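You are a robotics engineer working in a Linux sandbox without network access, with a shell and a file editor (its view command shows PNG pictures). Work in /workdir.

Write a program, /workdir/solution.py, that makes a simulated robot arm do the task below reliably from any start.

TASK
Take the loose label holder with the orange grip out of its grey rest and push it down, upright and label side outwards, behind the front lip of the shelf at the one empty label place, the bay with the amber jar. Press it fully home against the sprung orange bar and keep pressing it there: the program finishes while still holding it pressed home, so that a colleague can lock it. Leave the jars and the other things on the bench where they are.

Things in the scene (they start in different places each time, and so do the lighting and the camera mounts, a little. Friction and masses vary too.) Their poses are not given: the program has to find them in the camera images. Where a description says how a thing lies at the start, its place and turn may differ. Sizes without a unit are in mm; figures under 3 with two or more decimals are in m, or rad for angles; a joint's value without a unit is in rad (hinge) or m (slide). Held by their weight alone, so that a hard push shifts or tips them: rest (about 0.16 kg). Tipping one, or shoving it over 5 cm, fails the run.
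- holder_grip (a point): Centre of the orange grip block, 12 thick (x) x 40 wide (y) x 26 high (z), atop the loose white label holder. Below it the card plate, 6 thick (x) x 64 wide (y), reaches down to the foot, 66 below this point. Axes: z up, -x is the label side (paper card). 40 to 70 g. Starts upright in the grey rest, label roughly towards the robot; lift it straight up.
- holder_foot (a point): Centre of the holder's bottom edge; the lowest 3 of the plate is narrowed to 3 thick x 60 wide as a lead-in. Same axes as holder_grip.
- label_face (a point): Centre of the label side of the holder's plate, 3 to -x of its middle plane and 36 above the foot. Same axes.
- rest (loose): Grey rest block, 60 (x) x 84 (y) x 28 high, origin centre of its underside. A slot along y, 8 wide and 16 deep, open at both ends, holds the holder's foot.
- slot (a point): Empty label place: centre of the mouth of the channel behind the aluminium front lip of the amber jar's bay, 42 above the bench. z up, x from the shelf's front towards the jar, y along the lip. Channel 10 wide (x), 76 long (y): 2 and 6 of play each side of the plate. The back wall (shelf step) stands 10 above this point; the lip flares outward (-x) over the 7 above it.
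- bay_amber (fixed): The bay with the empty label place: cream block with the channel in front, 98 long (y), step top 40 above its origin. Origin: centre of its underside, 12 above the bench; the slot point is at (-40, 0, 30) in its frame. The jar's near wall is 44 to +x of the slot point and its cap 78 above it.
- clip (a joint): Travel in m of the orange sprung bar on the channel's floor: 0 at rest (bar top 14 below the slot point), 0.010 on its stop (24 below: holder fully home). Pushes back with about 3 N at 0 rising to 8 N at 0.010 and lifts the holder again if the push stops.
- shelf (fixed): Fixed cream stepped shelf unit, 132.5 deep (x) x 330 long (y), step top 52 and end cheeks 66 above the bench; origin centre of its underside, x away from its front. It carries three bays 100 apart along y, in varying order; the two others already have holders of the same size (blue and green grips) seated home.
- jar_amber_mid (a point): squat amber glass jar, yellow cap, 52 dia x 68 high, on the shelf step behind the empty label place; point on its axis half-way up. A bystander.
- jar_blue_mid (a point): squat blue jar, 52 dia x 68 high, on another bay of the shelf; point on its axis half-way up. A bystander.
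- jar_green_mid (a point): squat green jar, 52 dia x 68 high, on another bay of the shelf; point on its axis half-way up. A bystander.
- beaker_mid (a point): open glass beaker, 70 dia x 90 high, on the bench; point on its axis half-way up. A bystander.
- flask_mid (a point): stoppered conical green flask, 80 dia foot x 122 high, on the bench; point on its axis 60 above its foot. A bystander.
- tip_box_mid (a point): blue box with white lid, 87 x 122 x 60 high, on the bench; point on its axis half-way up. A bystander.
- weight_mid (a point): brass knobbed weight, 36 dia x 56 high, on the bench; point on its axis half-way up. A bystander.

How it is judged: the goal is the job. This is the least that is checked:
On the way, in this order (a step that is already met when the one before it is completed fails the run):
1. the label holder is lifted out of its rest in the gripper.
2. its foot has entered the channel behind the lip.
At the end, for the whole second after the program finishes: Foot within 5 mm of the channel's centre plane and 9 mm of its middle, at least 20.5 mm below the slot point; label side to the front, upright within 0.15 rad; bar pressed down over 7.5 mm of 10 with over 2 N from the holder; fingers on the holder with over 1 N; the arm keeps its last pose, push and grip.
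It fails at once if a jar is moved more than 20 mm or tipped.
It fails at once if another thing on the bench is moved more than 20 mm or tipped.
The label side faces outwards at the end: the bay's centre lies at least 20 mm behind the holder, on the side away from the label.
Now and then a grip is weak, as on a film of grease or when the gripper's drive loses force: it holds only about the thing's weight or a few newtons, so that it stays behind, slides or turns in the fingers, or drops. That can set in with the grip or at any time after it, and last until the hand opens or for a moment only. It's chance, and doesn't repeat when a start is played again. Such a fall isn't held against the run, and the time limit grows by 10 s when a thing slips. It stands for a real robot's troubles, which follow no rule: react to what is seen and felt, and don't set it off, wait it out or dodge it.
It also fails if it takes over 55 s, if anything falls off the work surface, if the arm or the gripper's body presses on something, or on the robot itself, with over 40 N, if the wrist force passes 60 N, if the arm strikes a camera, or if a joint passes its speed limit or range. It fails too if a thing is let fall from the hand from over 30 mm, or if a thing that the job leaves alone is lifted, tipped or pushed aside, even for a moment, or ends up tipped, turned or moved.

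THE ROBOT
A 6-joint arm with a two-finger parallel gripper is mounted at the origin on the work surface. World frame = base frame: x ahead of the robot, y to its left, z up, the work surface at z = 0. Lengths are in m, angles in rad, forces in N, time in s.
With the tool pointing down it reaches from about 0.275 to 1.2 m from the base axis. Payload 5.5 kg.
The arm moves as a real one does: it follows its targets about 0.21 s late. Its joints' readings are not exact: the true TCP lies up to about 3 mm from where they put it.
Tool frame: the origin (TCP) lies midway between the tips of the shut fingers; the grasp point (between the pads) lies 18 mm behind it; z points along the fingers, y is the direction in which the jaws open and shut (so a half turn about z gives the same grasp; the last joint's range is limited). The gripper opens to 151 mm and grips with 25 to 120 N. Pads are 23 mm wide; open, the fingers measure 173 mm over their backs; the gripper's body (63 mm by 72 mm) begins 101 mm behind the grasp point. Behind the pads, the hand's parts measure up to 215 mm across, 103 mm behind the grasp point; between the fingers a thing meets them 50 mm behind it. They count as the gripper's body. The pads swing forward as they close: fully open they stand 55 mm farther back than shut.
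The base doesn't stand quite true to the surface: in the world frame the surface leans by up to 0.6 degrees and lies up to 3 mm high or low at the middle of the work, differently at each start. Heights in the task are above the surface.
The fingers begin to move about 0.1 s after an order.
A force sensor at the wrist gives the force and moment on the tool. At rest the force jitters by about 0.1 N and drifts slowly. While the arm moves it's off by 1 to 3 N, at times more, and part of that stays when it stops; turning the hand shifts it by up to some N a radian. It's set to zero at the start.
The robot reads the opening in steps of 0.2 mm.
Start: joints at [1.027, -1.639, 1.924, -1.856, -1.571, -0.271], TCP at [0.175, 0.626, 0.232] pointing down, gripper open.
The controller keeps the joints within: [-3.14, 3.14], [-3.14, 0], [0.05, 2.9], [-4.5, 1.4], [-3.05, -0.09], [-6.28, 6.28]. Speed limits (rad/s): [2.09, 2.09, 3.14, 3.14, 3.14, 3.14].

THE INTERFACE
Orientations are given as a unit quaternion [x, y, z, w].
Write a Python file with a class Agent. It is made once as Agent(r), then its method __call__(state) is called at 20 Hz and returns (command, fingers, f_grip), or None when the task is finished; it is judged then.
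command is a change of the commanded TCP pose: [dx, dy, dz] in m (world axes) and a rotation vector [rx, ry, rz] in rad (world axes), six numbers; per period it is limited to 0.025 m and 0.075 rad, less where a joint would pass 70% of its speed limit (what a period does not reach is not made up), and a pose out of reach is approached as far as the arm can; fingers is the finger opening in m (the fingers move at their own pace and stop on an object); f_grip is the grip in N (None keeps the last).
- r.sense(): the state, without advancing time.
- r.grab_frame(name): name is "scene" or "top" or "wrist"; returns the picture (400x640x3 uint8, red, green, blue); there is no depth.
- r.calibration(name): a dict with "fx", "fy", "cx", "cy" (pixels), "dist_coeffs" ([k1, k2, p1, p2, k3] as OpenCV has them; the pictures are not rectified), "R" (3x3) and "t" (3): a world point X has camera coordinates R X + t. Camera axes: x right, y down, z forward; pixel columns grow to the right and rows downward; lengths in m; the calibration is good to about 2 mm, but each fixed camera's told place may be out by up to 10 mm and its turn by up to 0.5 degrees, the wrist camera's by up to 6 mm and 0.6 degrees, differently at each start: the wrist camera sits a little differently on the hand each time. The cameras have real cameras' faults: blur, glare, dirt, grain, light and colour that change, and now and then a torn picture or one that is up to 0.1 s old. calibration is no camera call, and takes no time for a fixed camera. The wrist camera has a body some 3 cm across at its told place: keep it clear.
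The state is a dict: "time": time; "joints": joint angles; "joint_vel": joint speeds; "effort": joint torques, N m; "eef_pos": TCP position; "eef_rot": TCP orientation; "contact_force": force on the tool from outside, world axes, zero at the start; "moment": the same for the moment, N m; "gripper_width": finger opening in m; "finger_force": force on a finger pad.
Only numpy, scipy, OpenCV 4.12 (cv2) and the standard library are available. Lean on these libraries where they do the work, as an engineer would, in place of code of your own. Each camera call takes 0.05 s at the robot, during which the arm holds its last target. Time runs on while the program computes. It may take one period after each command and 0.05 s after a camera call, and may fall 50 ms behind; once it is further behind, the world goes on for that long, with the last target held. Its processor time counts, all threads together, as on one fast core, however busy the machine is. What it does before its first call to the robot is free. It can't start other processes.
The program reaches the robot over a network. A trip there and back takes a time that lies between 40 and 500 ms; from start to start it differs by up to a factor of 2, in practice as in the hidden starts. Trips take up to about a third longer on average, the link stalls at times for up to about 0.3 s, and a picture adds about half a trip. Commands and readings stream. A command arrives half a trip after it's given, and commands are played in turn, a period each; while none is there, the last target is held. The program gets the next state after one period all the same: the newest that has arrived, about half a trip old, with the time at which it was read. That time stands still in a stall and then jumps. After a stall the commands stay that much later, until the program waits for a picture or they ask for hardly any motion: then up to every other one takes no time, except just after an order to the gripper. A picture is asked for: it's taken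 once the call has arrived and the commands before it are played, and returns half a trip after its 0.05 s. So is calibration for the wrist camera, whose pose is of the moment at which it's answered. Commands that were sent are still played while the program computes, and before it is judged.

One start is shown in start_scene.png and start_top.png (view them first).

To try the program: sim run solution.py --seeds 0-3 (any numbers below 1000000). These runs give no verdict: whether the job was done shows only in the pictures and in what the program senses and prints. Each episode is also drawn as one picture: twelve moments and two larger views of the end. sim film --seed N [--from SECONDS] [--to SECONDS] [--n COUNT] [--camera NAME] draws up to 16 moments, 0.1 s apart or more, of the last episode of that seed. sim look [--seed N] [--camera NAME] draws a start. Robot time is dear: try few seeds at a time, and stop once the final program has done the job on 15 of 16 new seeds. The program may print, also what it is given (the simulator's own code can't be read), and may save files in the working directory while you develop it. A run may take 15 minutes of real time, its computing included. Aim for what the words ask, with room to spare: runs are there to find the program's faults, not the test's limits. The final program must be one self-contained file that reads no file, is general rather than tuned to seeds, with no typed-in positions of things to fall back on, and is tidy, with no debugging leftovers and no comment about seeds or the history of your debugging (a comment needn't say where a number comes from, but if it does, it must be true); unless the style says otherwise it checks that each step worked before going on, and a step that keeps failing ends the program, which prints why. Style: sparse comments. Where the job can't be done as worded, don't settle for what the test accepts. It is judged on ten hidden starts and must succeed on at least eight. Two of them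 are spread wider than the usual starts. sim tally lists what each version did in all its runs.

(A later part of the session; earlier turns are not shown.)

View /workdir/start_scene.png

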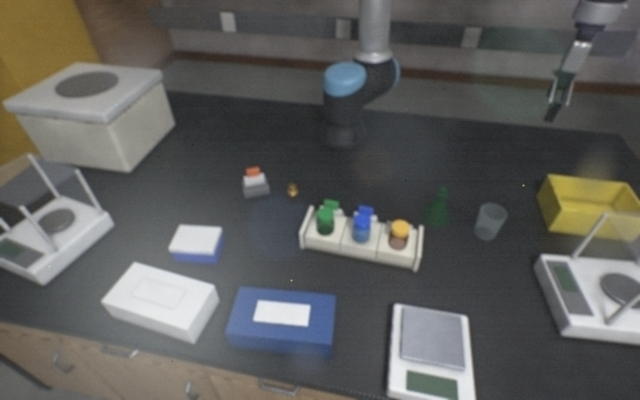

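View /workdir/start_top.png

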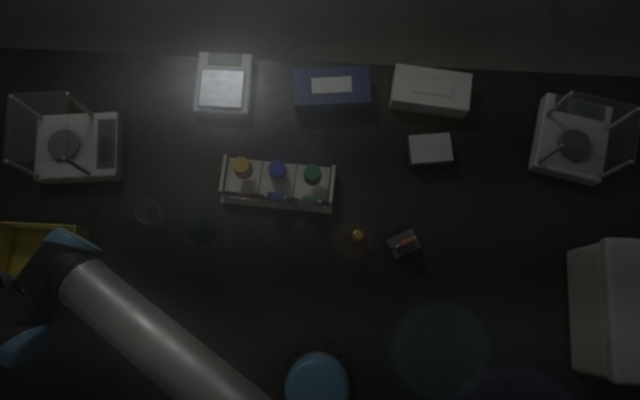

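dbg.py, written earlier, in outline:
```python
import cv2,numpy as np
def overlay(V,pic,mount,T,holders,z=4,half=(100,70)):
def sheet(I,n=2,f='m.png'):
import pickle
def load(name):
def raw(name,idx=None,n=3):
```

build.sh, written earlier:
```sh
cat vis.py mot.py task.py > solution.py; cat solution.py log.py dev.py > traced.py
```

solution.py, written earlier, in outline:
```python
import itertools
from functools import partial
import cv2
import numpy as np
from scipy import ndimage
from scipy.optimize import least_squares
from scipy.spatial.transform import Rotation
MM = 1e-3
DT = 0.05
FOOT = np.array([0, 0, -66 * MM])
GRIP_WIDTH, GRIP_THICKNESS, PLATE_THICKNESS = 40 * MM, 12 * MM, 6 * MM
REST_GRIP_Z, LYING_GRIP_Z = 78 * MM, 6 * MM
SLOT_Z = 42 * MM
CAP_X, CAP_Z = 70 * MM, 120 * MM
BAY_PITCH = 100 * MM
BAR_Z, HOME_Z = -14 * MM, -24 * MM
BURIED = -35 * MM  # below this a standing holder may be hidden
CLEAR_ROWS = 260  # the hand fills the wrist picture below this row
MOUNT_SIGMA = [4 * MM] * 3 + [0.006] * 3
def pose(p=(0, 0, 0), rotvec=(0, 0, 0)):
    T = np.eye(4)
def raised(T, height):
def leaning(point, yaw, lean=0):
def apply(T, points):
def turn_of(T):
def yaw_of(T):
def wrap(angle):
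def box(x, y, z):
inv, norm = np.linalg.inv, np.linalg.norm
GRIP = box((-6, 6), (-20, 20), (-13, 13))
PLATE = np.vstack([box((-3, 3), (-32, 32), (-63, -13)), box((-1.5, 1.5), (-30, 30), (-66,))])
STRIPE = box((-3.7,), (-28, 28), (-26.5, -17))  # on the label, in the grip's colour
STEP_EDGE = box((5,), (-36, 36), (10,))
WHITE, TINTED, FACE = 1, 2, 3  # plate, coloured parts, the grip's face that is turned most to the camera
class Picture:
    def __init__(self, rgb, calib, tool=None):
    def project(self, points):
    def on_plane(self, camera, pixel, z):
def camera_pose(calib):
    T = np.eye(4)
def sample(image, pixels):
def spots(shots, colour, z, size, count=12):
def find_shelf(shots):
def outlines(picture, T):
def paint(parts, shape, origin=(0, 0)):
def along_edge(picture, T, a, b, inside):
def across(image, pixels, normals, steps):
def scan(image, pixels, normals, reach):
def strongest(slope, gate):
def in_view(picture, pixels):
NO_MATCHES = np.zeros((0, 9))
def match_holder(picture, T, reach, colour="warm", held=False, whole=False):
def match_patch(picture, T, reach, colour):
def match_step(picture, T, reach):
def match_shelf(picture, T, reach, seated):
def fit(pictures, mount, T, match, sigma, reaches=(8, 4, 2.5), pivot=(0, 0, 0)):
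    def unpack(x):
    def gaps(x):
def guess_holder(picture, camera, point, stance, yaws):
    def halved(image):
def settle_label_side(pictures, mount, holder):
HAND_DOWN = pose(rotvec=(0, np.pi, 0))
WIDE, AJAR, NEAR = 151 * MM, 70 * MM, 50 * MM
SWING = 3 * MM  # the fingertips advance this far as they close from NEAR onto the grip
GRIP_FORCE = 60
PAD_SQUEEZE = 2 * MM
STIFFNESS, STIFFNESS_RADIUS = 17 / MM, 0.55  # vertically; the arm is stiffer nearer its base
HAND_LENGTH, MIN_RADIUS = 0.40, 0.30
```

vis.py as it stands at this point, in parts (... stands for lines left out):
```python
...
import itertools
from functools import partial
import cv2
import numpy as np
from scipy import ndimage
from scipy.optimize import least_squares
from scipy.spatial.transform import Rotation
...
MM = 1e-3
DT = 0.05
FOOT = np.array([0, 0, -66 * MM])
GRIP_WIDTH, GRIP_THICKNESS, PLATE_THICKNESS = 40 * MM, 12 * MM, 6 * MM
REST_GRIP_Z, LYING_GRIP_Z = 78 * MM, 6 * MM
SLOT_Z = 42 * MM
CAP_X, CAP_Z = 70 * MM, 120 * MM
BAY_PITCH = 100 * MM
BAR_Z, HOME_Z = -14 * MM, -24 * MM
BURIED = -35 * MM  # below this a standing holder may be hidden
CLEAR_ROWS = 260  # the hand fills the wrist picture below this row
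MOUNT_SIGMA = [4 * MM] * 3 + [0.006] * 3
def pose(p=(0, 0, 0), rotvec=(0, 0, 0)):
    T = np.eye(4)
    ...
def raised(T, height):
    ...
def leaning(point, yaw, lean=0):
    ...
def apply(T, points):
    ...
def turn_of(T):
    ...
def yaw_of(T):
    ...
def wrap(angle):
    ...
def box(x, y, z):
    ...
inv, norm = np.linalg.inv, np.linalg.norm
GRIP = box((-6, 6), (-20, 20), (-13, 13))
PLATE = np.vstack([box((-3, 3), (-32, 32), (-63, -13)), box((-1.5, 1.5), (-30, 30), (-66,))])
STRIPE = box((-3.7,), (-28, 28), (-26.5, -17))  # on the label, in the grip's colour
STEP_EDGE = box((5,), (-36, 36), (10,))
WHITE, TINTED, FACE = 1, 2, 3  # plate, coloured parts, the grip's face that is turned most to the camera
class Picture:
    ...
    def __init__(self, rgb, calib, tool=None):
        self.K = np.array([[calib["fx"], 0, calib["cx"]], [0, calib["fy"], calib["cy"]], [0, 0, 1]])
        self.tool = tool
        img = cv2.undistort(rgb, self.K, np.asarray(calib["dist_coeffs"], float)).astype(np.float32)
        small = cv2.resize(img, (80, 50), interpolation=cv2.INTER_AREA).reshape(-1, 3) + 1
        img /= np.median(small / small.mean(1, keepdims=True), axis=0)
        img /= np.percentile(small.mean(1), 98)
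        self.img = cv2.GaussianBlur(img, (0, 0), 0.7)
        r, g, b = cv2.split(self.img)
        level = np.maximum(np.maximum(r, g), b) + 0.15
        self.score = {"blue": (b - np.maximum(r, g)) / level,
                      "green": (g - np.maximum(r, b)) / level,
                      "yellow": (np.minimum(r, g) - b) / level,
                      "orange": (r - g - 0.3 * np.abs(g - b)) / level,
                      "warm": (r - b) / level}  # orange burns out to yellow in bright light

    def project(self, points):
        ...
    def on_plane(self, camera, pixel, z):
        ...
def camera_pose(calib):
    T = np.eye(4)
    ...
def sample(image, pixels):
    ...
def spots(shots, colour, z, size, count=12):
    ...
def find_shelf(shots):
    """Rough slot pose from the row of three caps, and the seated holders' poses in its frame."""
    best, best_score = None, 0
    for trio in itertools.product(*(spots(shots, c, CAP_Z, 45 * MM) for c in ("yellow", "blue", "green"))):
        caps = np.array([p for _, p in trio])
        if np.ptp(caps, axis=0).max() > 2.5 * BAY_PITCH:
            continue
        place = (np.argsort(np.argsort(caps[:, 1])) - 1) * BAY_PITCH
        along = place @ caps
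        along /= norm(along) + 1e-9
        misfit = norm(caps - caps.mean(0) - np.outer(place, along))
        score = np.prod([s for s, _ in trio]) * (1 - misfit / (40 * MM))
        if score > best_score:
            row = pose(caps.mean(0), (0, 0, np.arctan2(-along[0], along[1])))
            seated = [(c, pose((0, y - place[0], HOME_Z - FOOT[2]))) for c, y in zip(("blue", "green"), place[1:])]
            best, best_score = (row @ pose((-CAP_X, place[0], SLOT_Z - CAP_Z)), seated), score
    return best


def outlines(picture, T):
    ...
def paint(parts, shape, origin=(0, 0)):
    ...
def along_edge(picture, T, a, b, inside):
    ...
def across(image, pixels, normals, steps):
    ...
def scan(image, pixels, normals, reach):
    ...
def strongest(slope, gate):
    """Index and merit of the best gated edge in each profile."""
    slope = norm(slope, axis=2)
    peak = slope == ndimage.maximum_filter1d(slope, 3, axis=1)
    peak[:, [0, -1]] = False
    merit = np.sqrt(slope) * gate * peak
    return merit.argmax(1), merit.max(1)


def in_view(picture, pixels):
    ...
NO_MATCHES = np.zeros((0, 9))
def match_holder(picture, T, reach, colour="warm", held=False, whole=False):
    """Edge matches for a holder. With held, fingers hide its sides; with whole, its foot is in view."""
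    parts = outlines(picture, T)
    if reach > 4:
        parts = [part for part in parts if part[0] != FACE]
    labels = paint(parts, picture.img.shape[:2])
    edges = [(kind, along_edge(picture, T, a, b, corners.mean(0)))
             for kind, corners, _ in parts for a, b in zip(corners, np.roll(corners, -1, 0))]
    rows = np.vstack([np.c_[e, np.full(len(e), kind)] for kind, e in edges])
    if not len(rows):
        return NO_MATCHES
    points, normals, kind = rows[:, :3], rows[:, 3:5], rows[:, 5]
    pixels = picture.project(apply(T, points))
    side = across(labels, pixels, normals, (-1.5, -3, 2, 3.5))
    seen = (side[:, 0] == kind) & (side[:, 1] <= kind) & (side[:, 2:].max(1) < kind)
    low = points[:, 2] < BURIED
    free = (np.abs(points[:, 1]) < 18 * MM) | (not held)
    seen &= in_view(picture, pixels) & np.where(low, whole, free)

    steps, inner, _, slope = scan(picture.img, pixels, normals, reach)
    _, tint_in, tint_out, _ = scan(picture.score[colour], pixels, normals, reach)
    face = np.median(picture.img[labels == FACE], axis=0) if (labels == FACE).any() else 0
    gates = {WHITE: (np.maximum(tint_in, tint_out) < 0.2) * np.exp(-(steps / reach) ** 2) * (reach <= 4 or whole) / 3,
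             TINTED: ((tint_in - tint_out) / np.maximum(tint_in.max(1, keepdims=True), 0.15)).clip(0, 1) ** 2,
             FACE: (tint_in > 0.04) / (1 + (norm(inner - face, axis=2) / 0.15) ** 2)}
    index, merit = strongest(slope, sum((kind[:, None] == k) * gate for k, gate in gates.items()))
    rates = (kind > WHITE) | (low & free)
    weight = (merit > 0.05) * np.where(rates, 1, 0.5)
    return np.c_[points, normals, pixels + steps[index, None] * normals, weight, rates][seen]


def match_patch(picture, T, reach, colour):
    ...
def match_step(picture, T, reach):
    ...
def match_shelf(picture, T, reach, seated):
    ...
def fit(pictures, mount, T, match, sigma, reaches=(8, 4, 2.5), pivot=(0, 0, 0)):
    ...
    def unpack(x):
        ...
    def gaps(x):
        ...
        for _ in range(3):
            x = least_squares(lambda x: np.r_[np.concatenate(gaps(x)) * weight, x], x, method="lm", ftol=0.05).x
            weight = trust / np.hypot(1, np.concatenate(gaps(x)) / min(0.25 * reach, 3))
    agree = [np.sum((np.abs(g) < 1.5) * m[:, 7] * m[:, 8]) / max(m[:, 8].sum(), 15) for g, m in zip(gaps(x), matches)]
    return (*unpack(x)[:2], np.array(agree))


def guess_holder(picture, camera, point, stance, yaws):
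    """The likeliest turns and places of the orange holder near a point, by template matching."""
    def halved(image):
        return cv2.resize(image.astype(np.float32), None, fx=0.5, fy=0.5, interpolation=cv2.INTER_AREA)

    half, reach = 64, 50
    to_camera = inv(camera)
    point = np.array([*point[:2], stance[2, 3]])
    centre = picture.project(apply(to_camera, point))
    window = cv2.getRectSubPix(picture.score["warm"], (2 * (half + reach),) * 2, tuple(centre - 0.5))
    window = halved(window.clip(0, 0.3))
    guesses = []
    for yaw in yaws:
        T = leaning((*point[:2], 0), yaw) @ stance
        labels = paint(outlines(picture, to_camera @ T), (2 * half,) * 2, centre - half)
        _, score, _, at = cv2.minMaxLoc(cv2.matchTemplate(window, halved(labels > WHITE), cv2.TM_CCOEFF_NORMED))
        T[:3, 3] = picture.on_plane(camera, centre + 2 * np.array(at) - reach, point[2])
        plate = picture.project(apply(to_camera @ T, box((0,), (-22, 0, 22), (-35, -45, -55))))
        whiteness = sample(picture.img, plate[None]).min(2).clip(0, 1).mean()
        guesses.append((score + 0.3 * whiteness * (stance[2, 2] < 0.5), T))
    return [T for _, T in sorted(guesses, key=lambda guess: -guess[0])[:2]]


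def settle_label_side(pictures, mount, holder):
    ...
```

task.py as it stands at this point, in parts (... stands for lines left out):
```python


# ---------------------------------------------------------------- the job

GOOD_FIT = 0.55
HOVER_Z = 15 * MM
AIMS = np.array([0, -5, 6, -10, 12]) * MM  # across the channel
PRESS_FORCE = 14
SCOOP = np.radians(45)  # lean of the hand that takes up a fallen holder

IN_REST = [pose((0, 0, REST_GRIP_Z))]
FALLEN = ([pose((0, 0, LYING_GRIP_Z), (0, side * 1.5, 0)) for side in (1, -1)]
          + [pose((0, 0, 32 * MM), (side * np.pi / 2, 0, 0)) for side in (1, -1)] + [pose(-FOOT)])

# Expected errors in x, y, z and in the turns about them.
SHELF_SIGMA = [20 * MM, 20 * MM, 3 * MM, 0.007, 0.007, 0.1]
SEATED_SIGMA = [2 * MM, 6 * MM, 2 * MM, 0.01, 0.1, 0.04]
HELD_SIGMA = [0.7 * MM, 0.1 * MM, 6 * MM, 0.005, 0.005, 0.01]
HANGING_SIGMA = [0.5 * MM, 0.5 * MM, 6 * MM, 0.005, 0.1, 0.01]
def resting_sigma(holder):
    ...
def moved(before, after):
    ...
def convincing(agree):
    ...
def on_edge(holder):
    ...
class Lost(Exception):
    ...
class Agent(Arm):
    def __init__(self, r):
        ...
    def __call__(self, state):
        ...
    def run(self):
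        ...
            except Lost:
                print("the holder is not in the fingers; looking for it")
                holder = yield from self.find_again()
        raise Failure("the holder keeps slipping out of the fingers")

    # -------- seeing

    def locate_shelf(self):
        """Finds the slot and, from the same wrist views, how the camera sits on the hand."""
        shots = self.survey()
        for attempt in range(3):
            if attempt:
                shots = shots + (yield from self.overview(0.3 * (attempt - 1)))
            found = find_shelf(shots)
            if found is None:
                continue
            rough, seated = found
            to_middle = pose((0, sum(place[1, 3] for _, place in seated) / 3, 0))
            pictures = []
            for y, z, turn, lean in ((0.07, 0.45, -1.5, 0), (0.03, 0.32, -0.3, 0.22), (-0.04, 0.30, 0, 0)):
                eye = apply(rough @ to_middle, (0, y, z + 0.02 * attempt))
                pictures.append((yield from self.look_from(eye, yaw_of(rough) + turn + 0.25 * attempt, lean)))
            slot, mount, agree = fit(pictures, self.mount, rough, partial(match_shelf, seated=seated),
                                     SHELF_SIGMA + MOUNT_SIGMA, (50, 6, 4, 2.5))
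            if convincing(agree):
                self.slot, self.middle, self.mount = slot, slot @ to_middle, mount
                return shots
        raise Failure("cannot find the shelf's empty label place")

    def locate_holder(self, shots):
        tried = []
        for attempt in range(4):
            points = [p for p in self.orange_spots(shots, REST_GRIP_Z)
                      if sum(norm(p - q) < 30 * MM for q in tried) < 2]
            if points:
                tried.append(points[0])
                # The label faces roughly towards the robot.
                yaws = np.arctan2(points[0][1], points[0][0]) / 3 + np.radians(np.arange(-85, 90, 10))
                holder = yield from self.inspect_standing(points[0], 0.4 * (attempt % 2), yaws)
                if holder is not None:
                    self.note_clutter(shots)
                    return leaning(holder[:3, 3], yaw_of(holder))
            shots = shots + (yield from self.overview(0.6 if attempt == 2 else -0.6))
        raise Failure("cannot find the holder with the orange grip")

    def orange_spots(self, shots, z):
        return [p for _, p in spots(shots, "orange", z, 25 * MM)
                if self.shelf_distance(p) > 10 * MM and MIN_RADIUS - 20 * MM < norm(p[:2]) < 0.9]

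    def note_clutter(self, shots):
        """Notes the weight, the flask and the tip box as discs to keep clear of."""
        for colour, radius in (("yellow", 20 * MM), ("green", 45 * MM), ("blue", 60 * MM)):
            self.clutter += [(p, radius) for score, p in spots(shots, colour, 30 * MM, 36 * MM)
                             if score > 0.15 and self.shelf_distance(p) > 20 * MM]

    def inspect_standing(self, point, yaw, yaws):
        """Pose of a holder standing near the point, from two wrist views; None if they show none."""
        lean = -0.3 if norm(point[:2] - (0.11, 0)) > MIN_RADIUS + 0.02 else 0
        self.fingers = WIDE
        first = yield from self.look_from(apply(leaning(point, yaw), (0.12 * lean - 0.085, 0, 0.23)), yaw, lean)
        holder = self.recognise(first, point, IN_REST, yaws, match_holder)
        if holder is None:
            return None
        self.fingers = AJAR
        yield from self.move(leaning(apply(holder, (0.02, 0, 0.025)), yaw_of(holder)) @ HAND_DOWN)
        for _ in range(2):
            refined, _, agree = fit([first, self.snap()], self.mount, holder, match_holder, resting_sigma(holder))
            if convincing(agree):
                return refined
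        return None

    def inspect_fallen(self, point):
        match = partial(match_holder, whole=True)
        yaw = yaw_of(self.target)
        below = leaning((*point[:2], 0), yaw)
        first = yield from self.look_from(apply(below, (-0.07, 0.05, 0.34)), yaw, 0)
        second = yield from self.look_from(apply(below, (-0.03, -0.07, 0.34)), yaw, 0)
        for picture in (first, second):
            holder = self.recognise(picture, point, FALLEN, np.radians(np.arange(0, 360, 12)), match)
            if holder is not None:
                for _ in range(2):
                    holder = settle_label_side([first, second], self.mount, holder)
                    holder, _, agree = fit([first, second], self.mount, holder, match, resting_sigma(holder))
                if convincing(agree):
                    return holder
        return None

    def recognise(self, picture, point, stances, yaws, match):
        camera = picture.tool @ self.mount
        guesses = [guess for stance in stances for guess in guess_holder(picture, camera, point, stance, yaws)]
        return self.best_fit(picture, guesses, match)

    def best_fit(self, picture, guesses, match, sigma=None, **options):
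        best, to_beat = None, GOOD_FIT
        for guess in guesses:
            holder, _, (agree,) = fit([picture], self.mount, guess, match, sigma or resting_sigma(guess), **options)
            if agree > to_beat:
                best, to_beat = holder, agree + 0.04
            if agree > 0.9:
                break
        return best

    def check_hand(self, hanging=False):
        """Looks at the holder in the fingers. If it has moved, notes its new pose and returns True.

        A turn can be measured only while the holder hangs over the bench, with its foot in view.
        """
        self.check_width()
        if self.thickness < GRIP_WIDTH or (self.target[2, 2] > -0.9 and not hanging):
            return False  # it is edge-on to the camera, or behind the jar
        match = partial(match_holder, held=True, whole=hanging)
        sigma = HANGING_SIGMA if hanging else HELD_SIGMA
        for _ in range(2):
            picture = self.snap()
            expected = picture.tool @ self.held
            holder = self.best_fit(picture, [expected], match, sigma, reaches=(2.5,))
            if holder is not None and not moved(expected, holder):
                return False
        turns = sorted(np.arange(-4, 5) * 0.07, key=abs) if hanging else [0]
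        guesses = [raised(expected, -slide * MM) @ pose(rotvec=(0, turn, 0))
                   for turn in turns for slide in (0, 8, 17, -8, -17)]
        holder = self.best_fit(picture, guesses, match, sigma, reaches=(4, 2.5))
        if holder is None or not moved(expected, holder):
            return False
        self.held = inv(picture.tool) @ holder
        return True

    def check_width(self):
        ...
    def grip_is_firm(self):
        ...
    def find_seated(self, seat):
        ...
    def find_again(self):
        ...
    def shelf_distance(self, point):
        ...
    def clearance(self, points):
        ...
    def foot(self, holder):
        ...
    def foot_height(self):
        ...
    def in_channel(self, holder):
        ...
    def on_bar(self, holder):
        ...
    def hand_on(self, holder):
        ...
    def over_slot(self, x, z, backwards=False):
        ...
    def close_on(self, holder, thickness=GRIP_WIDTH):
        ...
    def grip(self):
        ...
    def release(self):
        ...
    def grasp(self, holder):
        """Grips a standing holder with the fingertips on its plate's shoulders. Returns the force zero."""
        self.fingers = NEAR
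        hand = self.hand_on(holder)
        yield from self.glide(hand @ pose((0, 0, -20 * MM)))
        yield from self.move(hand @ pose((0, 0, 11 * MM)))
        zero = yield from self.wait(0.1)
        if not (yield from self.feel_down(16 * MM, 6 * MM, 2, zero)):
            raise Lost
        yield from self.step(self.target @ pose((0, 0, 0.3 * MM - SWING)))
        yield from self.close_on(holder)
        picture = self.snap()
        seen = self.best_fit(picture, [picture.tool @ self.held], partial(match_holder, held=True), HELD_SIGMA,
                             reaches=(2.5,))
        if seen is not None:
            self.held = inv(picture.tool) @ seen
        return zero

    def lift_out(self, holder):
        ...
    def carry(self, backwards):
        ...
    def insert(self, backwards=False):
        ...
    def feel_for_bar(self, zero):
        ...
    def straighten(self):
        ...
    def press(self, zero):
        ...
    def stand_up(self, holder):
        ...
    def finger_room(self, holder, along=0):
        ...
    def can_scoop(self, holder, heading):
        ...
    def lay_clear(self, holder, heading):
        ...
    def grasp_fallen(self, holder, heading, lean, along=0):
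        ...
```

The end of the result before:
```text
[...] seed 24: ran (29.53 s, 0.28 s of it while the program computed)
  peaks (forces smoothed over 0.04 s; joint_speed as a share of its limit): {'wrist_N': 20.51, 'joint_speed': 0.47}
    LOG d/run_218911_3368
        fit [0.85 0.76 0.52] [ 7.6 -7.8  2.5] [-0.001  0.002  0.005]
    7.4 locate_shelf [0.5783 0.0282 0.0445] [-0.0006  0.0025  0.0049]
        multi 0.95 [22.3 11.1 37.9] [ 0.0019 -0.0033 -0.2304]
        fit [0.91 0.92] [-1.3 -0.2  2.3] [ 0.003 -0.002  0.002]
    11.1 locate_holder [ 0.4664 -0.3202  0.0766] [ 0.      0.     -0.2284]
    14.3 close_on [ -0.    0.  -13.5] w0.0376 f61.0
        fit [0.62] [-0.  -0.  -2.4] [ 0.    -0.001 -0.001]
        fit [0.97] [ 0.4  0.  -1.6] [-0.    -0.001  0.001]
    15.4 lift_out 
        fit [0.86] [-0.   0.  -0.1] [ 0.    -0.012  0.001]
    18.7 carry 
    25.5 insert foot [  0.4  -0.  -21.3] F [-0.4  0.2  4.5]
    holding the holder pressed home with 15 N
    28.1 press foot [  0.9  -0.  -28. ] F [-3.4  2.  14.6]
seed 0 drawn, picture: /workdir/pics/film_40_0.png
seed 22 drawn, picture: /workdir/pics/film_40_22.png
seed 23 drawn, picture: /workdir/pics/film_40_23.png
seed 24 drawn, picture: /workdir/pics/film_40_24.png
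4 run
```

```bash
cd /workdir; rm m.png; python3 -c "
from dbg import *
A=load('d/run_218911_4238');B=load('d/run_218911_4098');C=load('d/run_218911_3368')
sheet([np.ascontiguousarray(l[1][...,::-1]) for l in A[2:5]+[A[6],A[10],C[4]]+B[5:8]+B[8:11]],3)"
```

View /workdir/m.png

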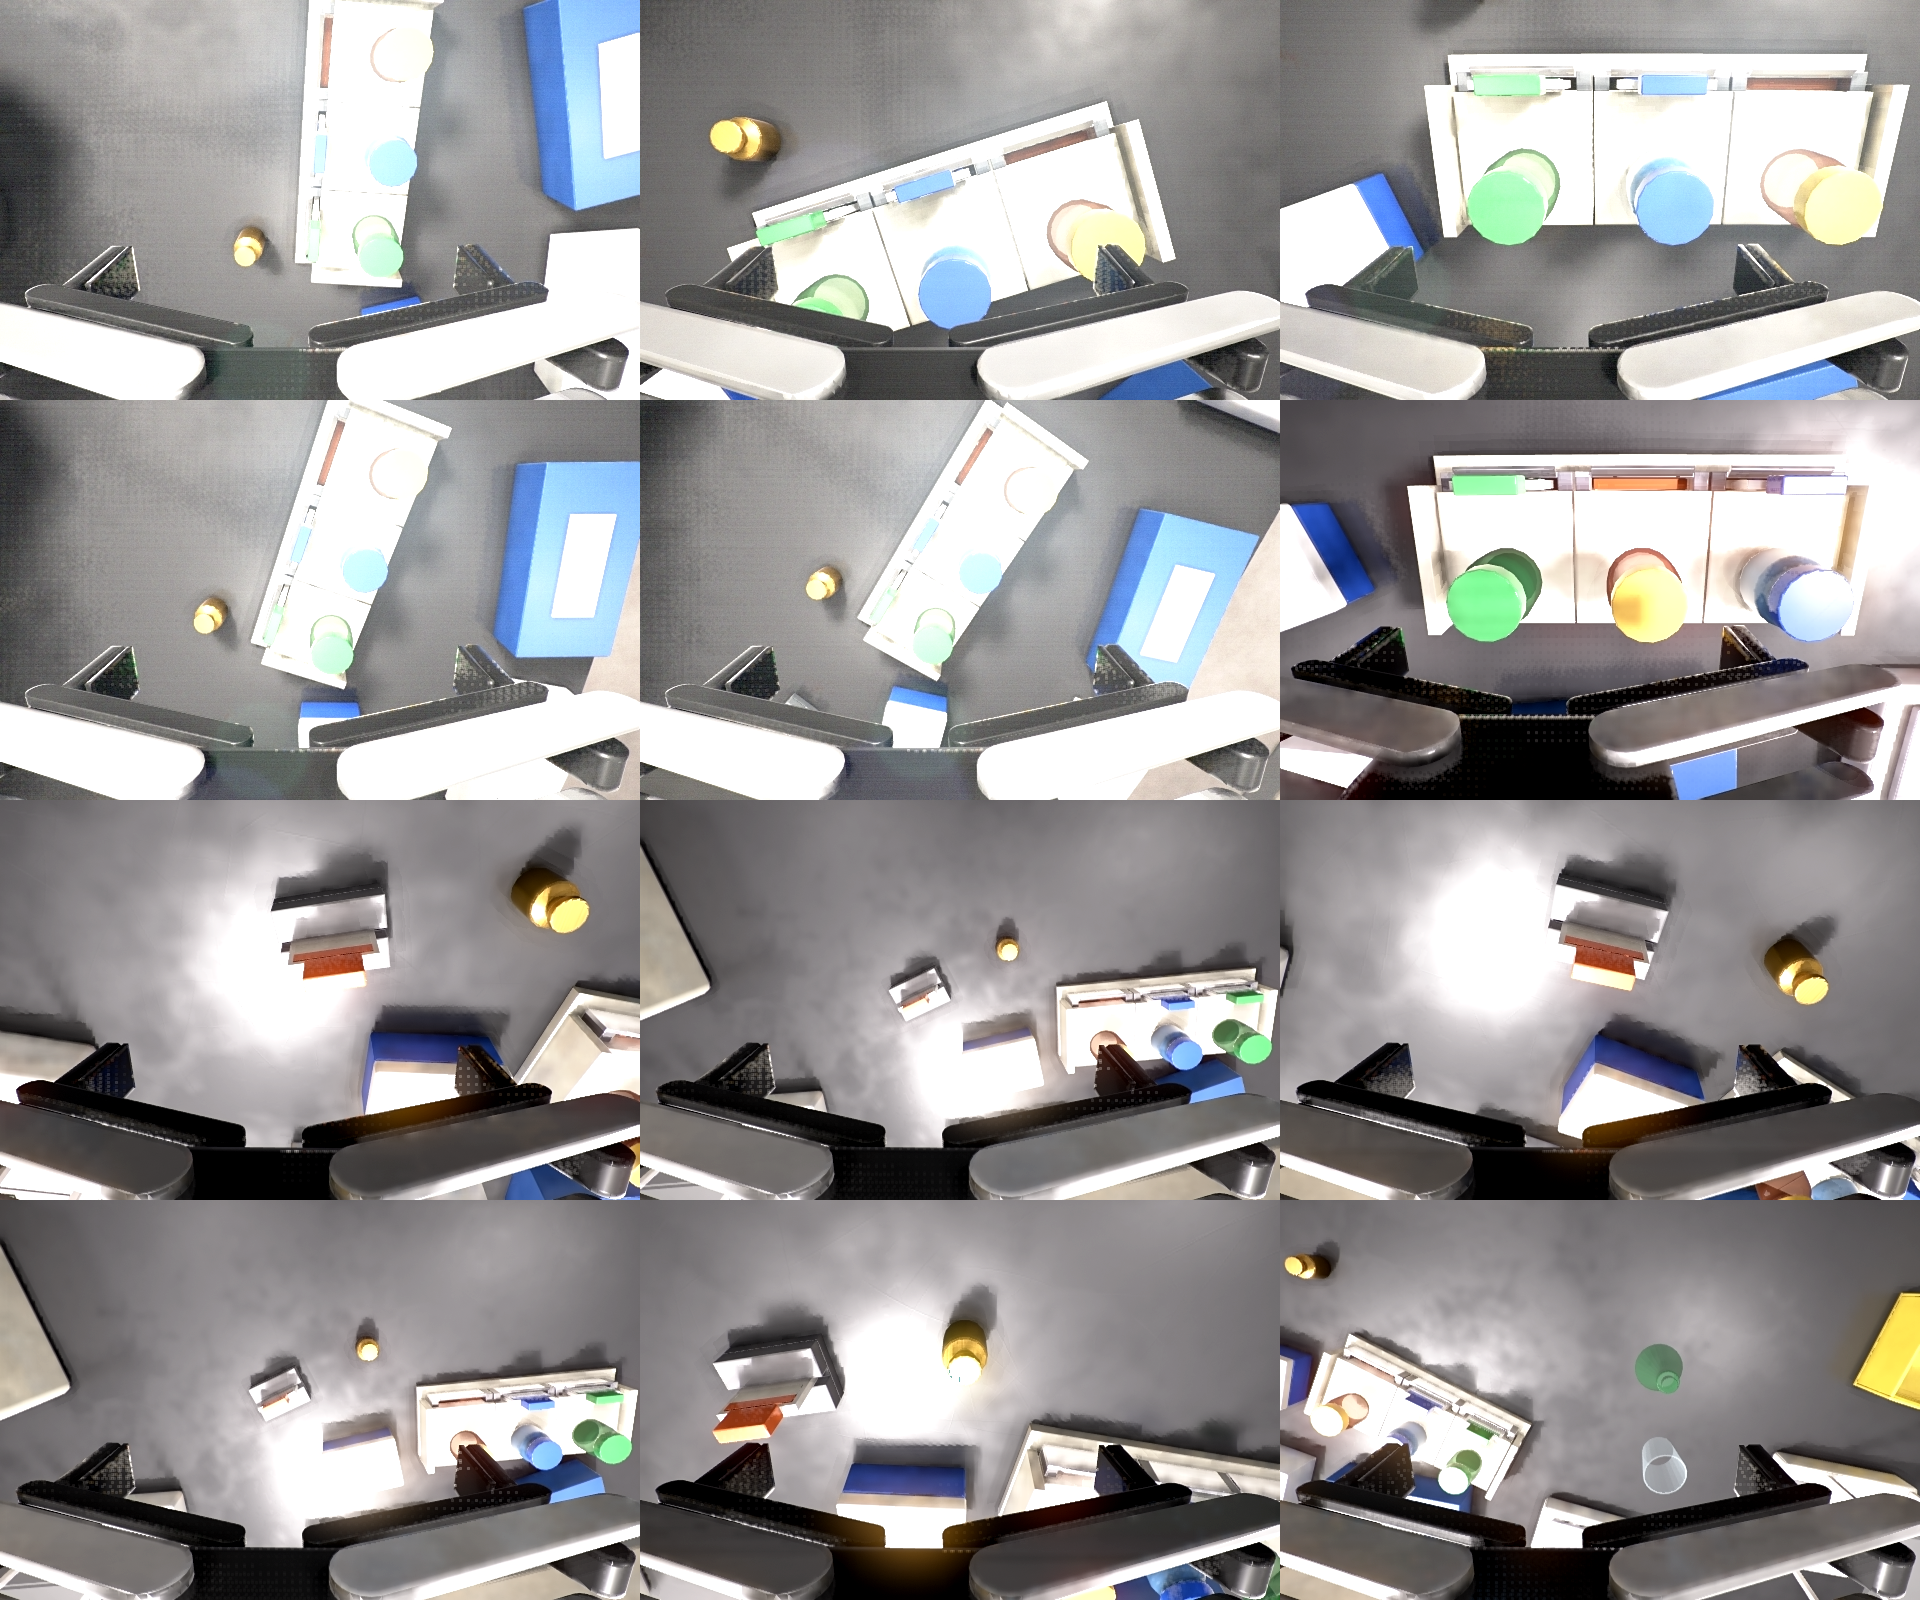

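```bash
cd /workdir; python3 - <<'E'
s=open('vis.py').read()
s=s.replace('''                      "warm": (r - b) / level}  # orange burns out to yellow in bright light
''','''                      # Looser scores for the grips, whose hue shifts as they burn out.
                      "warm": (r - b) / level,
                      "bluish": (b - r) / level,
                      "greenish": (g - r) / level}
''')
s=s.replace('''            seated = [(c, pose((0, y - place[0], HOME_Z - FOOT[2]))) for c, y in zip(("blue", "green"), place[1:])]''','''            seated = [(colour, pose((0, y - place[0], HOME_Z - FOOT[2])))
                      for colour, y in zip(("bluish", "greenish"), place[1:])]''')
s=s.replace("peak = slope == ndimage.maximum_filter1d(slope, 3, axis=1)","peak = (slope == ndimage.maximum_filter1d(slope, 3, axis=1)) & (slope > 0.015)")
open('vis.py','w').write(s)

s=open('task.py').read()
a=s.index("    def locate_shelf(");b=s.index("    def orange_spots(")
s=s[:a]+'''    def locate_shelf(self):
        shots = self.survey()
        for bearing in (None, 0, 0.3):
            if bearing is not None:
                shots = shots + (yield from self.overview(bearing))
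            found = find_shelf(shots)
            if found is not None and (yield from self.inspect_shelf(*found)):
                return shots
        raise Failure("cannot find the shelf's empty label place")

    def inspect_shelf(self, rough, seated):
        """Measures the slot and, as the hand turns between views, how the camera sits on the hand."""
        def solve(pictures):
            return fit(pictures, self.mount, rough, partial(match_shelf, seated=seated),
                       SHELF_SIGMA + MOUNT_SIGMA, (50, 6, 4, 2.5))

        to_middle = pose((0, sum(place[1, 3] for _, place in seated) / 3, 0))
        pictures = []
        for eye, turn, lean in SHELF_VIEWS:
            pictures.append((yield from self.look_from(apply(rough @ to_middle, eye), yaw_of(rough) + turn, lean)))
            if len(pictures) < 3:
                continue
            slot, mount, agree = solve(pictures)
            clear = np.flatnonzero(agree > 0.45)
            if len(clear) >= 3 and np.ptp([SHELF_VIEWS[i][1] for i in clear]) > 0.9:
                if len(clear) < len(pictures):
                    slot, mount, agree = solve([pictures[i] for i in clear])
                if convincing(agree):
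                    self.slot, self.middle, self.mount = slot, slot @ to_middle, mount
                    return True
            if agree.max() < 0.35:
                break
        return False

    def locate_holder(self, shots):
        tried = []
        for bearing in (None, -0.6, None, 0.6):
            if bearing is not None:
                shots = shots + (yield from self.overview(bearing))
            points = [p for p in self.orange_spots(shots, REST_GRIP_Z) if all(norm(p - q) > 20 * MM for q in tried)]
            if points:
                tried.append(points[0])
                holder = yield from self.inspect_standing(points[0])
                if holder is not None:
                    self.note_clutter(shots)
                    return leaning(holder[:3, 3], yaw_of(holder))
        raise Failure("cannot find the holder with the orange grip")

'''+s[b:]
a=s.index("    def inspect_standing(");b=s.index("    def inspect_fallen(")
s=s[:a]+'''    def inspect_standing(self, point):
        """Pose of a holder standing near the point, from two wrist views. Glare calls for other views."""
        # The label faces roughly towards the robot.
        yaws = np.arctan2(point[1], point[0]) / 3 + np.radians(np.arange(-85, 90, 10))
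        inboard = -np.sign(point[1])
        views = [((-0.12, 0, 0.23), -0.3), ((-0.085, 0.11 * inboard, 0.25), 0), ((-0.02, 0.03 * inboard, 0.25), 0)]
        if norm(point[:2] - (0.11, 0)) < MIN_RADIUS + 0.02:
            views[0] = ((-0.085, 0, 0.24), 0)
        self.fingers = WIDE
        for eye, lean in views:
            first = yield from self.look_from(point + eye, 0, lean)
            holder = self.recognise(first, point, IN_REST, yaws, match_holder)
            if holder is not None:
                break
        else:
            return None
        self.fingers = AJAR
        for tcp in ((0.02, 0, 0.025), (0, 0.05 * inboard, 0.05), (0.06, -0.02 * inboard, 0.05)):
            yield from self.move(leaning(apply(holder, tcp), yaw_of(holder)) @ HAND_DOWN)
            refined, _, agree = fit([first, self.snap()], self.mount, holder, match_holder, resting_sigma(holder))
            if convincing(agree):
                return refined
            self.fingers = WIDE
        return None

'''+s[b:]
s=s.replace("IN_REST = [",'''# Camera place above the middle bay, and the hand's turn and lean. The last three are for bad light.
SHELF_VIEWS = [((0, 0.07, 0.45), -1.5, 0), ((0, 0.03, 0.32), -0.3, 0.22), ((0, -0.04, 0.30), 0, 0),
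               ((-0.02, -0.07, 0.33), 0.8, 0), ((-0.03, 0.08, 0.34), -0.9, 0), ((-0.08, 0, 0.31), 0.2, 0)]

IN_REST = [''')
s=s.replace("sigma=None, **options):\n        best, to_beat = None, GOOD_FIT","sigma=None, to_beat=GOOD_FIT, **options):\n        best = None")
s=s.replace("        holder = self.best_fit(picture, guesses, match, sigma, reaches=(4, 2.5))","        at_shelf = self.shelf_distance(expected[:3, 3]) == 0  # where reflections hide the stripe\n        holder = self.best_fit(picture, guesses, match, sigma, GOOD_FIT if at_shelf else 0.7, reaches=(4, 2.5))")
s=s.replace('''        yield from self.glide(hand @ pose((0, 0, -20 * MM)))
        yield from self.move(hand @ pose((0, 0, 11 * MM)))
''','''        yield from self.glide(hand @ pose((0, 0, -20 * MM)))
        yield from self.move(hand @ pose((0, 0, 10 * MM)))
''')
open('task.py','w').write(s)
E
sh build.sh; cat > t8.py <<'E'
import solution as V,glob
from solution import *
from dbg import *
np.set_printoptions(precision=2,suppress=True,linewidth=170)
tp=lambda s:pose(s['eef_pos'],Rotation.from_quat(s['eef_rot']).as_rotvec())
rng=np.random.default_rng(0);seen={'2952'}
for n in sorted(glob.glob('d/run_2*pkl')):
    if n[-8:-4] in seen: continue
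    seen.add(n[-8:-4]);L=load(n);P,m0=pics(V,n);S,seated=find_shelf(P[:2]);g=spots(P[:2],'orange',.078,.025)[0][1];out=[];S0=None
    for f in (lambda i:i,lambda i:i*1.5+25,lambda i:i*.3+rng.normal(0,3,i.shape)):
        W=[Picture(f(l[1].astype(float)).clip(0,255).astype(np.uint8),l[2],tp(l[3])) for l in L[2:7]]
        S1,m,q=fit(W[:3],m0,S,partial(match_shelf,seated=seated),SHELF_SIGMA+MOUNT_SIGMA,(50,6,4,2.5))
        H=guess_holder(W[3],W[3].tool@m,g,IN_REST[0],np.radians(np.arange(-95,80,10)))[0]
        H,_,qh=fit(W[3:],m,H,match_holder,resting_sigma(H))
        if S0 is None: S0=S1
        out+=[q,qh,'dx%.1f |'%((inv(S0)@S1)[0,3]*1e3)]
    print(n[-8:-4],*out)
E
python3 t8.py
```

```text
2937 [0.94 0.69 0.64] [0.95 0.94] dx0.0 | [0.48 0.71 0.52] [0.94 0.3 ] dx1.1 | [0.92 0.74 0.65] [0.93 0.94] dx0.2 |
5685 [0.96 0.81 0.79] [0.87 0.91] dx0.0 | [0.78 0.77 0.58] [0.36 0.1 ] dx0.1 | [0.95 0.78 0.78] [0.9  0.91] dx-0.1 |
9042 [0.99 0.8  0.81] [0.96 0.96] dx-0.0 | [0.82 0.83 0.83] [0.7  0.18] dx0.0 | [0.99 0.76 0.78] [0.95 0.96] dx-0.1 |
9098 [0.95 0.8  0.75] [0.94 0.94] dx0.0 | [0.81 0.73 0.81] [0.21 0.09] dx-0.2 | [0.94 0.82 0.76] [0.92 0.89] dx0.1 |
5229 [0.99 0.85 0.82] [0.94 0.89] dx-0.0 | [0.82 0.85 0.81] [0.17 0.05] dx-0.0 | [0.99 0.84 0.82] [0.94 0.9 ] dx0.0 |
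9216 [0.98 0.93 0.91] [0.87 0.92] dx0.0 | [0.92 0.96 0.89] [0.83 0.84] dx-0.3 | [0.96 0.93 0.91] [0.87 0.85] dx0.1 |
2366 [0.96 0.7  0.61] [0.95 0.9 ] dx0.0 | [0.95 0.62 0.57] [0.64 0.72] dx0.4 | [0.98 0.74 0.61] [0.94 0.88] dx-0.1 |
1895 [0.92 0.87 0.91] [0.82 0.91] dx0.0 | [0.69 0.64 0.84] [0.29 0.46] dx-0.7 | [0.89 0.86 0.88] [0.84 0.91] dx-0.1 |
6603 [0.92 0.82 0.84] [0.9  0.46] dx0.0 | [0.95 0.76 0.73] [0.4  0.29] dx0.2 | [0.93 0.8  0.87] [0.9  0.56] dx0.1 |
6504 [0.91 0.85 0.81] [0.95 0.91] dx-0.0 | [0.68 0.61 0.76] [0.69 0.57] dx-0.5 | [0.92 0.8  0.78] [0.94 0.9 ] dx-0.0 |
5342 [0.96 0.84 0.67] [0.96 0.86] dx-0.0 | [0.94 0.87 0.67] [0.96 0.83] dx-0.2 | [0.96 0.84 0.71] [0.97 0.88] dx-0.0 |
6079 [0.96 0.93 0.73] [0.93 0.95] dx0.0 | [0.91 0.92 0.72] [0.96 0.93] dx-0.4 | [0.94 0.86 0.71] [0.92 0.9 ] dx-0.0 |
8948 [0.95 0.72 0.78] [0.91 0.74] dx0.0 | [0.69 0.82 0.75] [0.9  0.76] dx0.1 | [0.9  0.61 0.78] [0.92 0.69] dx0.0 |
1103 [0.95 0.87 0.75] [0.91 0.93] dx0.0 | [0.89 0.81 0.83] [0.9  0.94] dx0.0 | [0.95 0.85 0.77] [0.92 0.92] dx0.1 |
3368 [0.88 0.73 0.56] [0.92 0.9 ] dx-0.0 | [0.02 0.17 0.11] [0.65 0.57] dx-8.6 | [0.93 0.71 0.66] [0.93 0.93] dx-0.1 |
4098 [0.97 0.93 0.83] [0.52 0.42] dx-0.0 | [0.76 0.76 0.75] [0.6  0.56] dx-0.6 | [0.97 0.94 0.77] [0.5  0.37] dx0.0 |
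4238 [0.79 0.86 0.75] [0.94 0.  ] dx0.0 | [0.   0.02 0.03] [0.16 0.  ] dx5.0 | [0.68 0.85 0.74] [0.95 0.  ] dx0.2 |
6384 [1.   0.89 0.85] [0.9 0.8] dx0.0 | [0.96 0.87 0.8 ] [0.9  0.73] dx-0.5 | [0.97 0.88 0.85] [0.92 0.78] dx0.0 |
```

```bash
cd /workdir; python3 - <<'E'
s=open('vis.py').read()
s=s.replace("        small = cv2.resize(img","        self.burnt = img.min(2) > 225\n        small = cv2.resize(img")
s=s.replace("    gates = {WHITE","    burnt = picture.burnt[labels == FACE].sum() > 0.3 * (labels == FACE).sum()\n    gates = {WHITE").replace("FACE: (tint_in > 0.04) /","FACE: ((tint_in > 0.04) | burnt) /")
s=s.replace("self.burnt = img.min(2) > 225","self.burnt = cv2.inRange(img, (225,) * 3, (255,) * 3) > 0")
s=s.replace("def guess_holder(picture, camera, point, stance, yaws):","def guess_holder(picture, camera, point, stance, yaws, burnt):")
s=s.replace('''"""The likeliest turns and places of the orange holder near a point, by template matching."""''','''"""The likeliest poses of the orange holder near a point. With burnt, its grip's face shows white."""''')
s=s.replace("        _, score, _, at = cv2.minMaxLoc(cv2.matchTemplate(window, halved(labels > WHITE), cv2","        template = halved(labels == TINTED if burnt else labels > WHITE)\n        _, score, _, at = cv2.minMaxLoc(cv2.matchTemplate(window, template, cv2")
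open('vis.py','w').write(s)
s=open('task.py').read()
a=s.index("    def recognise(");b=s.index("    def best_fit(")
s=s[:a]+s[b:]
s=s.replace('''            holder = self.recognise(first, point, IN_REST, yaws, match_holder)
''','''            guesses = (guess for burnt in (False, True)
                       for guess in guess_holder(first, first.tool @ self.mount, point, IN_REST, yaws, burnt))
            holder = self.best_fit(first, guesses, match_holder, reaches=CLOSE)
''').replace('''            holder = self.recognise(picture, point, FALLEN, np.radians(np.arange(0, 360, 12)), match)
''','''            guesses = (guess for stance in FALLEN
                       for guess in guess_holder(picture, picture.tool @ self.mount, point, stance, yaws, False))
            holder = self.best_fit(picture, guesses, match)
''').replace("        yaw = yaw_of(self.target)\n","        yaw, yaws = yaw_of(self.target), np.radians(np.arange(0, 360, 12))\n")
s=s.replace("IN_REST = [pose((0, 0, REST_GRIP_Z))]","IN_REST = pose((0, 0, REST_GRIP_Z))").replace("HOVER_Z = 15","CLOSE = (4, 4, 2.5)  # search reaches, in pixels, for a close first guess\nHOVER_Z = 15")
s=s.replace("            refined, _, agree = fit([first, self.snap()], self.mount, holder, match_holder, resting_sigma(holder))","            pictures = [first, self.snap()]\n            refined, _, agree = fit(pictures, self.mount, holder, match_holder, resting_sigma(holder), CLOSE)")
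open('task.py','w').write(s)
s=open('t8.py').read()
a=s.index("        H=guess");b=s.index("    print(n")
s=s[:a]+'''        if S0 is None: S0=S1;mm=m
        ag=Agent.__new__(Agent);ag.mount=mm
        H=ag.best_fit(W[3],(x for b in (0,1) for x in guess_holder(W[3],W[3].tool@mm,g,IN_REST,np.radians(np.arange(-95,80,10)),b)),match_holder,reaches=CLOSE)
        if H is None: out+=[q,'none |'];continue
        H,_,qh=fit(W[3:],mm,H,match_holder,resting_sigma(H),CLOSE)
        if not out:H0=H
        out+=[q,qh,((inv(H0)@H)[:3,3]*1e3).round(0),'|']
'''+s[b:]
open('t8.py','w').write(s)
E
sh build.sh; python3 t8.py; sim run traced.py --seeds 0,23 | grep -v printed
```

```text
2937 [0.94 0.69 0.64] [0.94 0.94] [ 0.  0. -0.] | [0.54 0.77 0.53] [0.92 0.35] [ 1. -0. -1.] | [0.92 0.74 0.65] [0.94 0.93] [-0. -0.  0.] |
5685 [0.96 0.81 0.79] [0.89 0.92] [-0.  0.  0.] | [0.8  0.77 0.61] [0.72 0.28] [ 1. -0. -1.] | [0.95 0.78 0.78] [0.89 0.92] [-0.  0.  0.] |
9042 [0.99 0.8  0.81] [0.97 0.96] [0. 0. 0.] | [0.82 0.83 0.83] [0.98 0.19] [ 1. -0. -2.] | [0.99 0.76 0.78] [0.96 0.96] [ 0. -0. -0.] |
9098 [0.95 0.8  0.75] [0.93 0.95] [0. 0. 0.] | [0.81 0.73 0.81] none | [0.94 0.82 0.76] [0.93 0.88] [ 0. -0. -0.] |
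5229 [0.99 0.85 0.82] [0.94 0.9 ] [0. 0. 0.] | [0.82 0.85 0.81] none | [0.99 0.84 0.82] [0.94 0.91] [-0.  0.  0.] |
9216 [0.98 0.93 0.91] [0.87 0.91] [0. 0. 0.] | [0.92 0.96 0.89] [0.85 0.83] [ 0.  0. -0.] | [0.96 0.93 0.91] [0.86 0.85] [ 0. -0. -0.] |
2366 [0.96 0.7  0.61] [0.94 0.89] [0. 0. 0.] | [0.95 0.71 0.48] [0.91 0.76] [-0.  0.  0.] | [0.98 0.74 0.61] [0.93 0.87] [ 0.  0. -0.] |
1895 [0.92 0.87 0.91] [0.87 0.9 ] [0. 0. 0.] | [0.7  0.64 0.84] [0.64 0.71] [ 0.  0. -0.] | [0.89 0.86 0.88] [0.83 0.88] [0. 0. 0.] |
6603 [0.92 0.82 0.84] [0.91 0.44] [-0.  0.  0.] | [0.95 0.76 0.73] [0.88 0.33] [-0. -0.  1.] | [0.93 0.8  0.87] [0.92 0.55] [-0. -0.  1.] |
6504 [0.91 0.85 0.81] [0.94 0.91] [0. 0. 0.] | [0.9  0.65 0.74] [0.96 0.71] [ 1. -0. -1.] | [0.92 0.8  0.78] [0.94 0.9 ] [ 0. -0.  0.] |
5342 [0.96 0.84 0.67] [0.96 0.88] [ 0. -0.  0.] | [0.94 0.87 0.67] [0.96 0.84] [ 0. -0. -0.] | [0.96 0.84 0.71] [0.97 0.87] [ 0. -0. -0.] |
6079 [0.96 0.93 0.73] [0.93 0.96] [ 0. -0.  0.] | [0.91 0.92 0.72] [0.96 0.91] [ 0. -0. -0.] | [0.94 0.86 0.71] [0.92 0.91] [ 0. -0. -0.] |
8948 [0.95 0.72 0.78] [0.91 0.74] [-0.  0.  0.] | [0.9  0.81 0.81] [0.9  0.78] [0. 0. 0.] | [0.9  0.61 0.78] [0.92 0.75] [ 0.  0. -0.] |
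1103 [0.95 0.87 0.75] [0.92 0.94] [-0.  0.  0.] | [0.89 0.81 0.83] [0.92 0.92] [ 0. -0.  0.] | [0.95 0.85 0.77] [0.91 0.91] [-0. -0.  0.] |
3368 [0.92 0.69 0.82] [0.91 0.91] [0. 0. 0.] | [0.55 0.3  0.22] [0.93 0.65] [ 0.  0. -0.] | [0.93 0.71 0.66] [0.92 0.95] [-0.  0.  0.] |
4098 [0.97 0.93 0.83] [0.75 0.54] [-0.  0. -0.] | [0.74 0.79 0.77] [0.66 0.4 ] [-1.  0.  1.] | [0.97 0.94 0.77] [0.53 0.62] [-2.  0.  3.] |
4238 [0.87 0.88 0.76] [0.95 0.  ] [ 0. -0.  0.] | [0.01 0.26 0.11] none | [0.68 0.85 0.74] [0.95 0.  ] [ 0.  0. -0.] |
6384 [1.   0.89 0.85] [0.89 0.81] [0. 0. 0.] | [0.96 0.87 0.8 ] [0.89 0.73] [-0.  0.  0.] | [0.97 0.88 0.85] [0.92 0.78] [-0.  0. -0.] |
seed 0: ran (31.01 s, 0.33 s of it while the program computed)
  peaks (forces smoothed over 0.04 s; joint_speed as a share of its limit): {'wrist_N': 22.32, 'joint_speed': 0.49}
    LOG d/run_219111_4238
        fit [0.89 0.88 0.77] [-2.  -0.6  1.3] [-0.004  0.011  0.005]
    7.3 locate_shelf [0.5402 0.0979 0.0433] [-0.0027  0.0112 -0.2398]
        multi 0.90 [36.2 10.7 35.9] [-0.0029 -0.0032 -0.4422]
        fit [0.85 0.99] [-1.3 -0.1  2.4] [-0.004 -0.     0.001]
    11.1 locate_holder [ 0.401  -0.3621  0.0788] [ 0.      0.     -0.4408]
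    14.5 close_on [  0.    0.  -13.4] w0.0376 f61.0
        fit [0.79] [ 0.  -0.  -2.2] [ 0.    -0.001 -0.001]
        fit [0.94] [ 0.   0.  -0.2] [ 0.    -0.    -0.001]
    15.5 lift_out 
        fit [0.85] [-0.1 -0.   0.4] [ 0.    -0.005 -0.003]
    19.5 carry 
    25.9 insert foot [  0.6   0.2 -18.4] F [-0.5  0.   4.5]
    holding the holder pressed home with 13 N
    29.6 press foot [  1.5   0.3 -25.3] F [-1.   0.1 13.1]
seed 23: ran (29.17 s, 0.41 s of it while the program computed)
  peaks (forces smoothed over 0.04 s; joint_speed as a share of its limit): {'wrist_N': 21.36, 'joint_speed': 0.44}
    LOG d/run_219111_4098
        fit [0.98 0.92 0.82] [2.2 0.9 1.9] [0.005 0.002 0.023]
    7.6 locate_shelf [ 0.5874 -0.0791  0.0439] [ 0.0056  0.0018 -0.1974]
        multi 0.50 0.54 0.81 0.79 [24.5 20.4 39.4] [0.0003 0.0054 0.16  ]
        fit [0.79 0.39] [-2.5  0.2  4.3] [-0.001 -0.006  0.006]
    11.4 locate_holder [ 0.4975 -0.3626  0.0828] [0.     0.     0.1659]
    15.1 close_on [  0.    0.  -13.2] w0.0376 f61.0
        fit [0.69] [ 0.   0.  -1.5] [-0.    -0.001  0.   ]
        fit [0.7] [ 0.1 -0.  -0.4] [ 0.    -0.    -0.001]
    16.1 lift_out 
        fit [0.98] [-0.1 -0.1  1. ] [-0.    -0.005  0.   ]
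    19.2 carry 
    25.2 insert foot [  0.3  -0.2 -18.3] F [-0.3  0.4  4.1]
    holding the holder pressed home with 15 N
    27.8 press foot [  0.9  -0.4 -25.1] F [-3.2  2.2 14.6]
seed 0 drawn, picture: /workdir/pics/film_42_0.png
seed 23 drawn, picture: /workdir/pics/film_42_23.png
2 run
```

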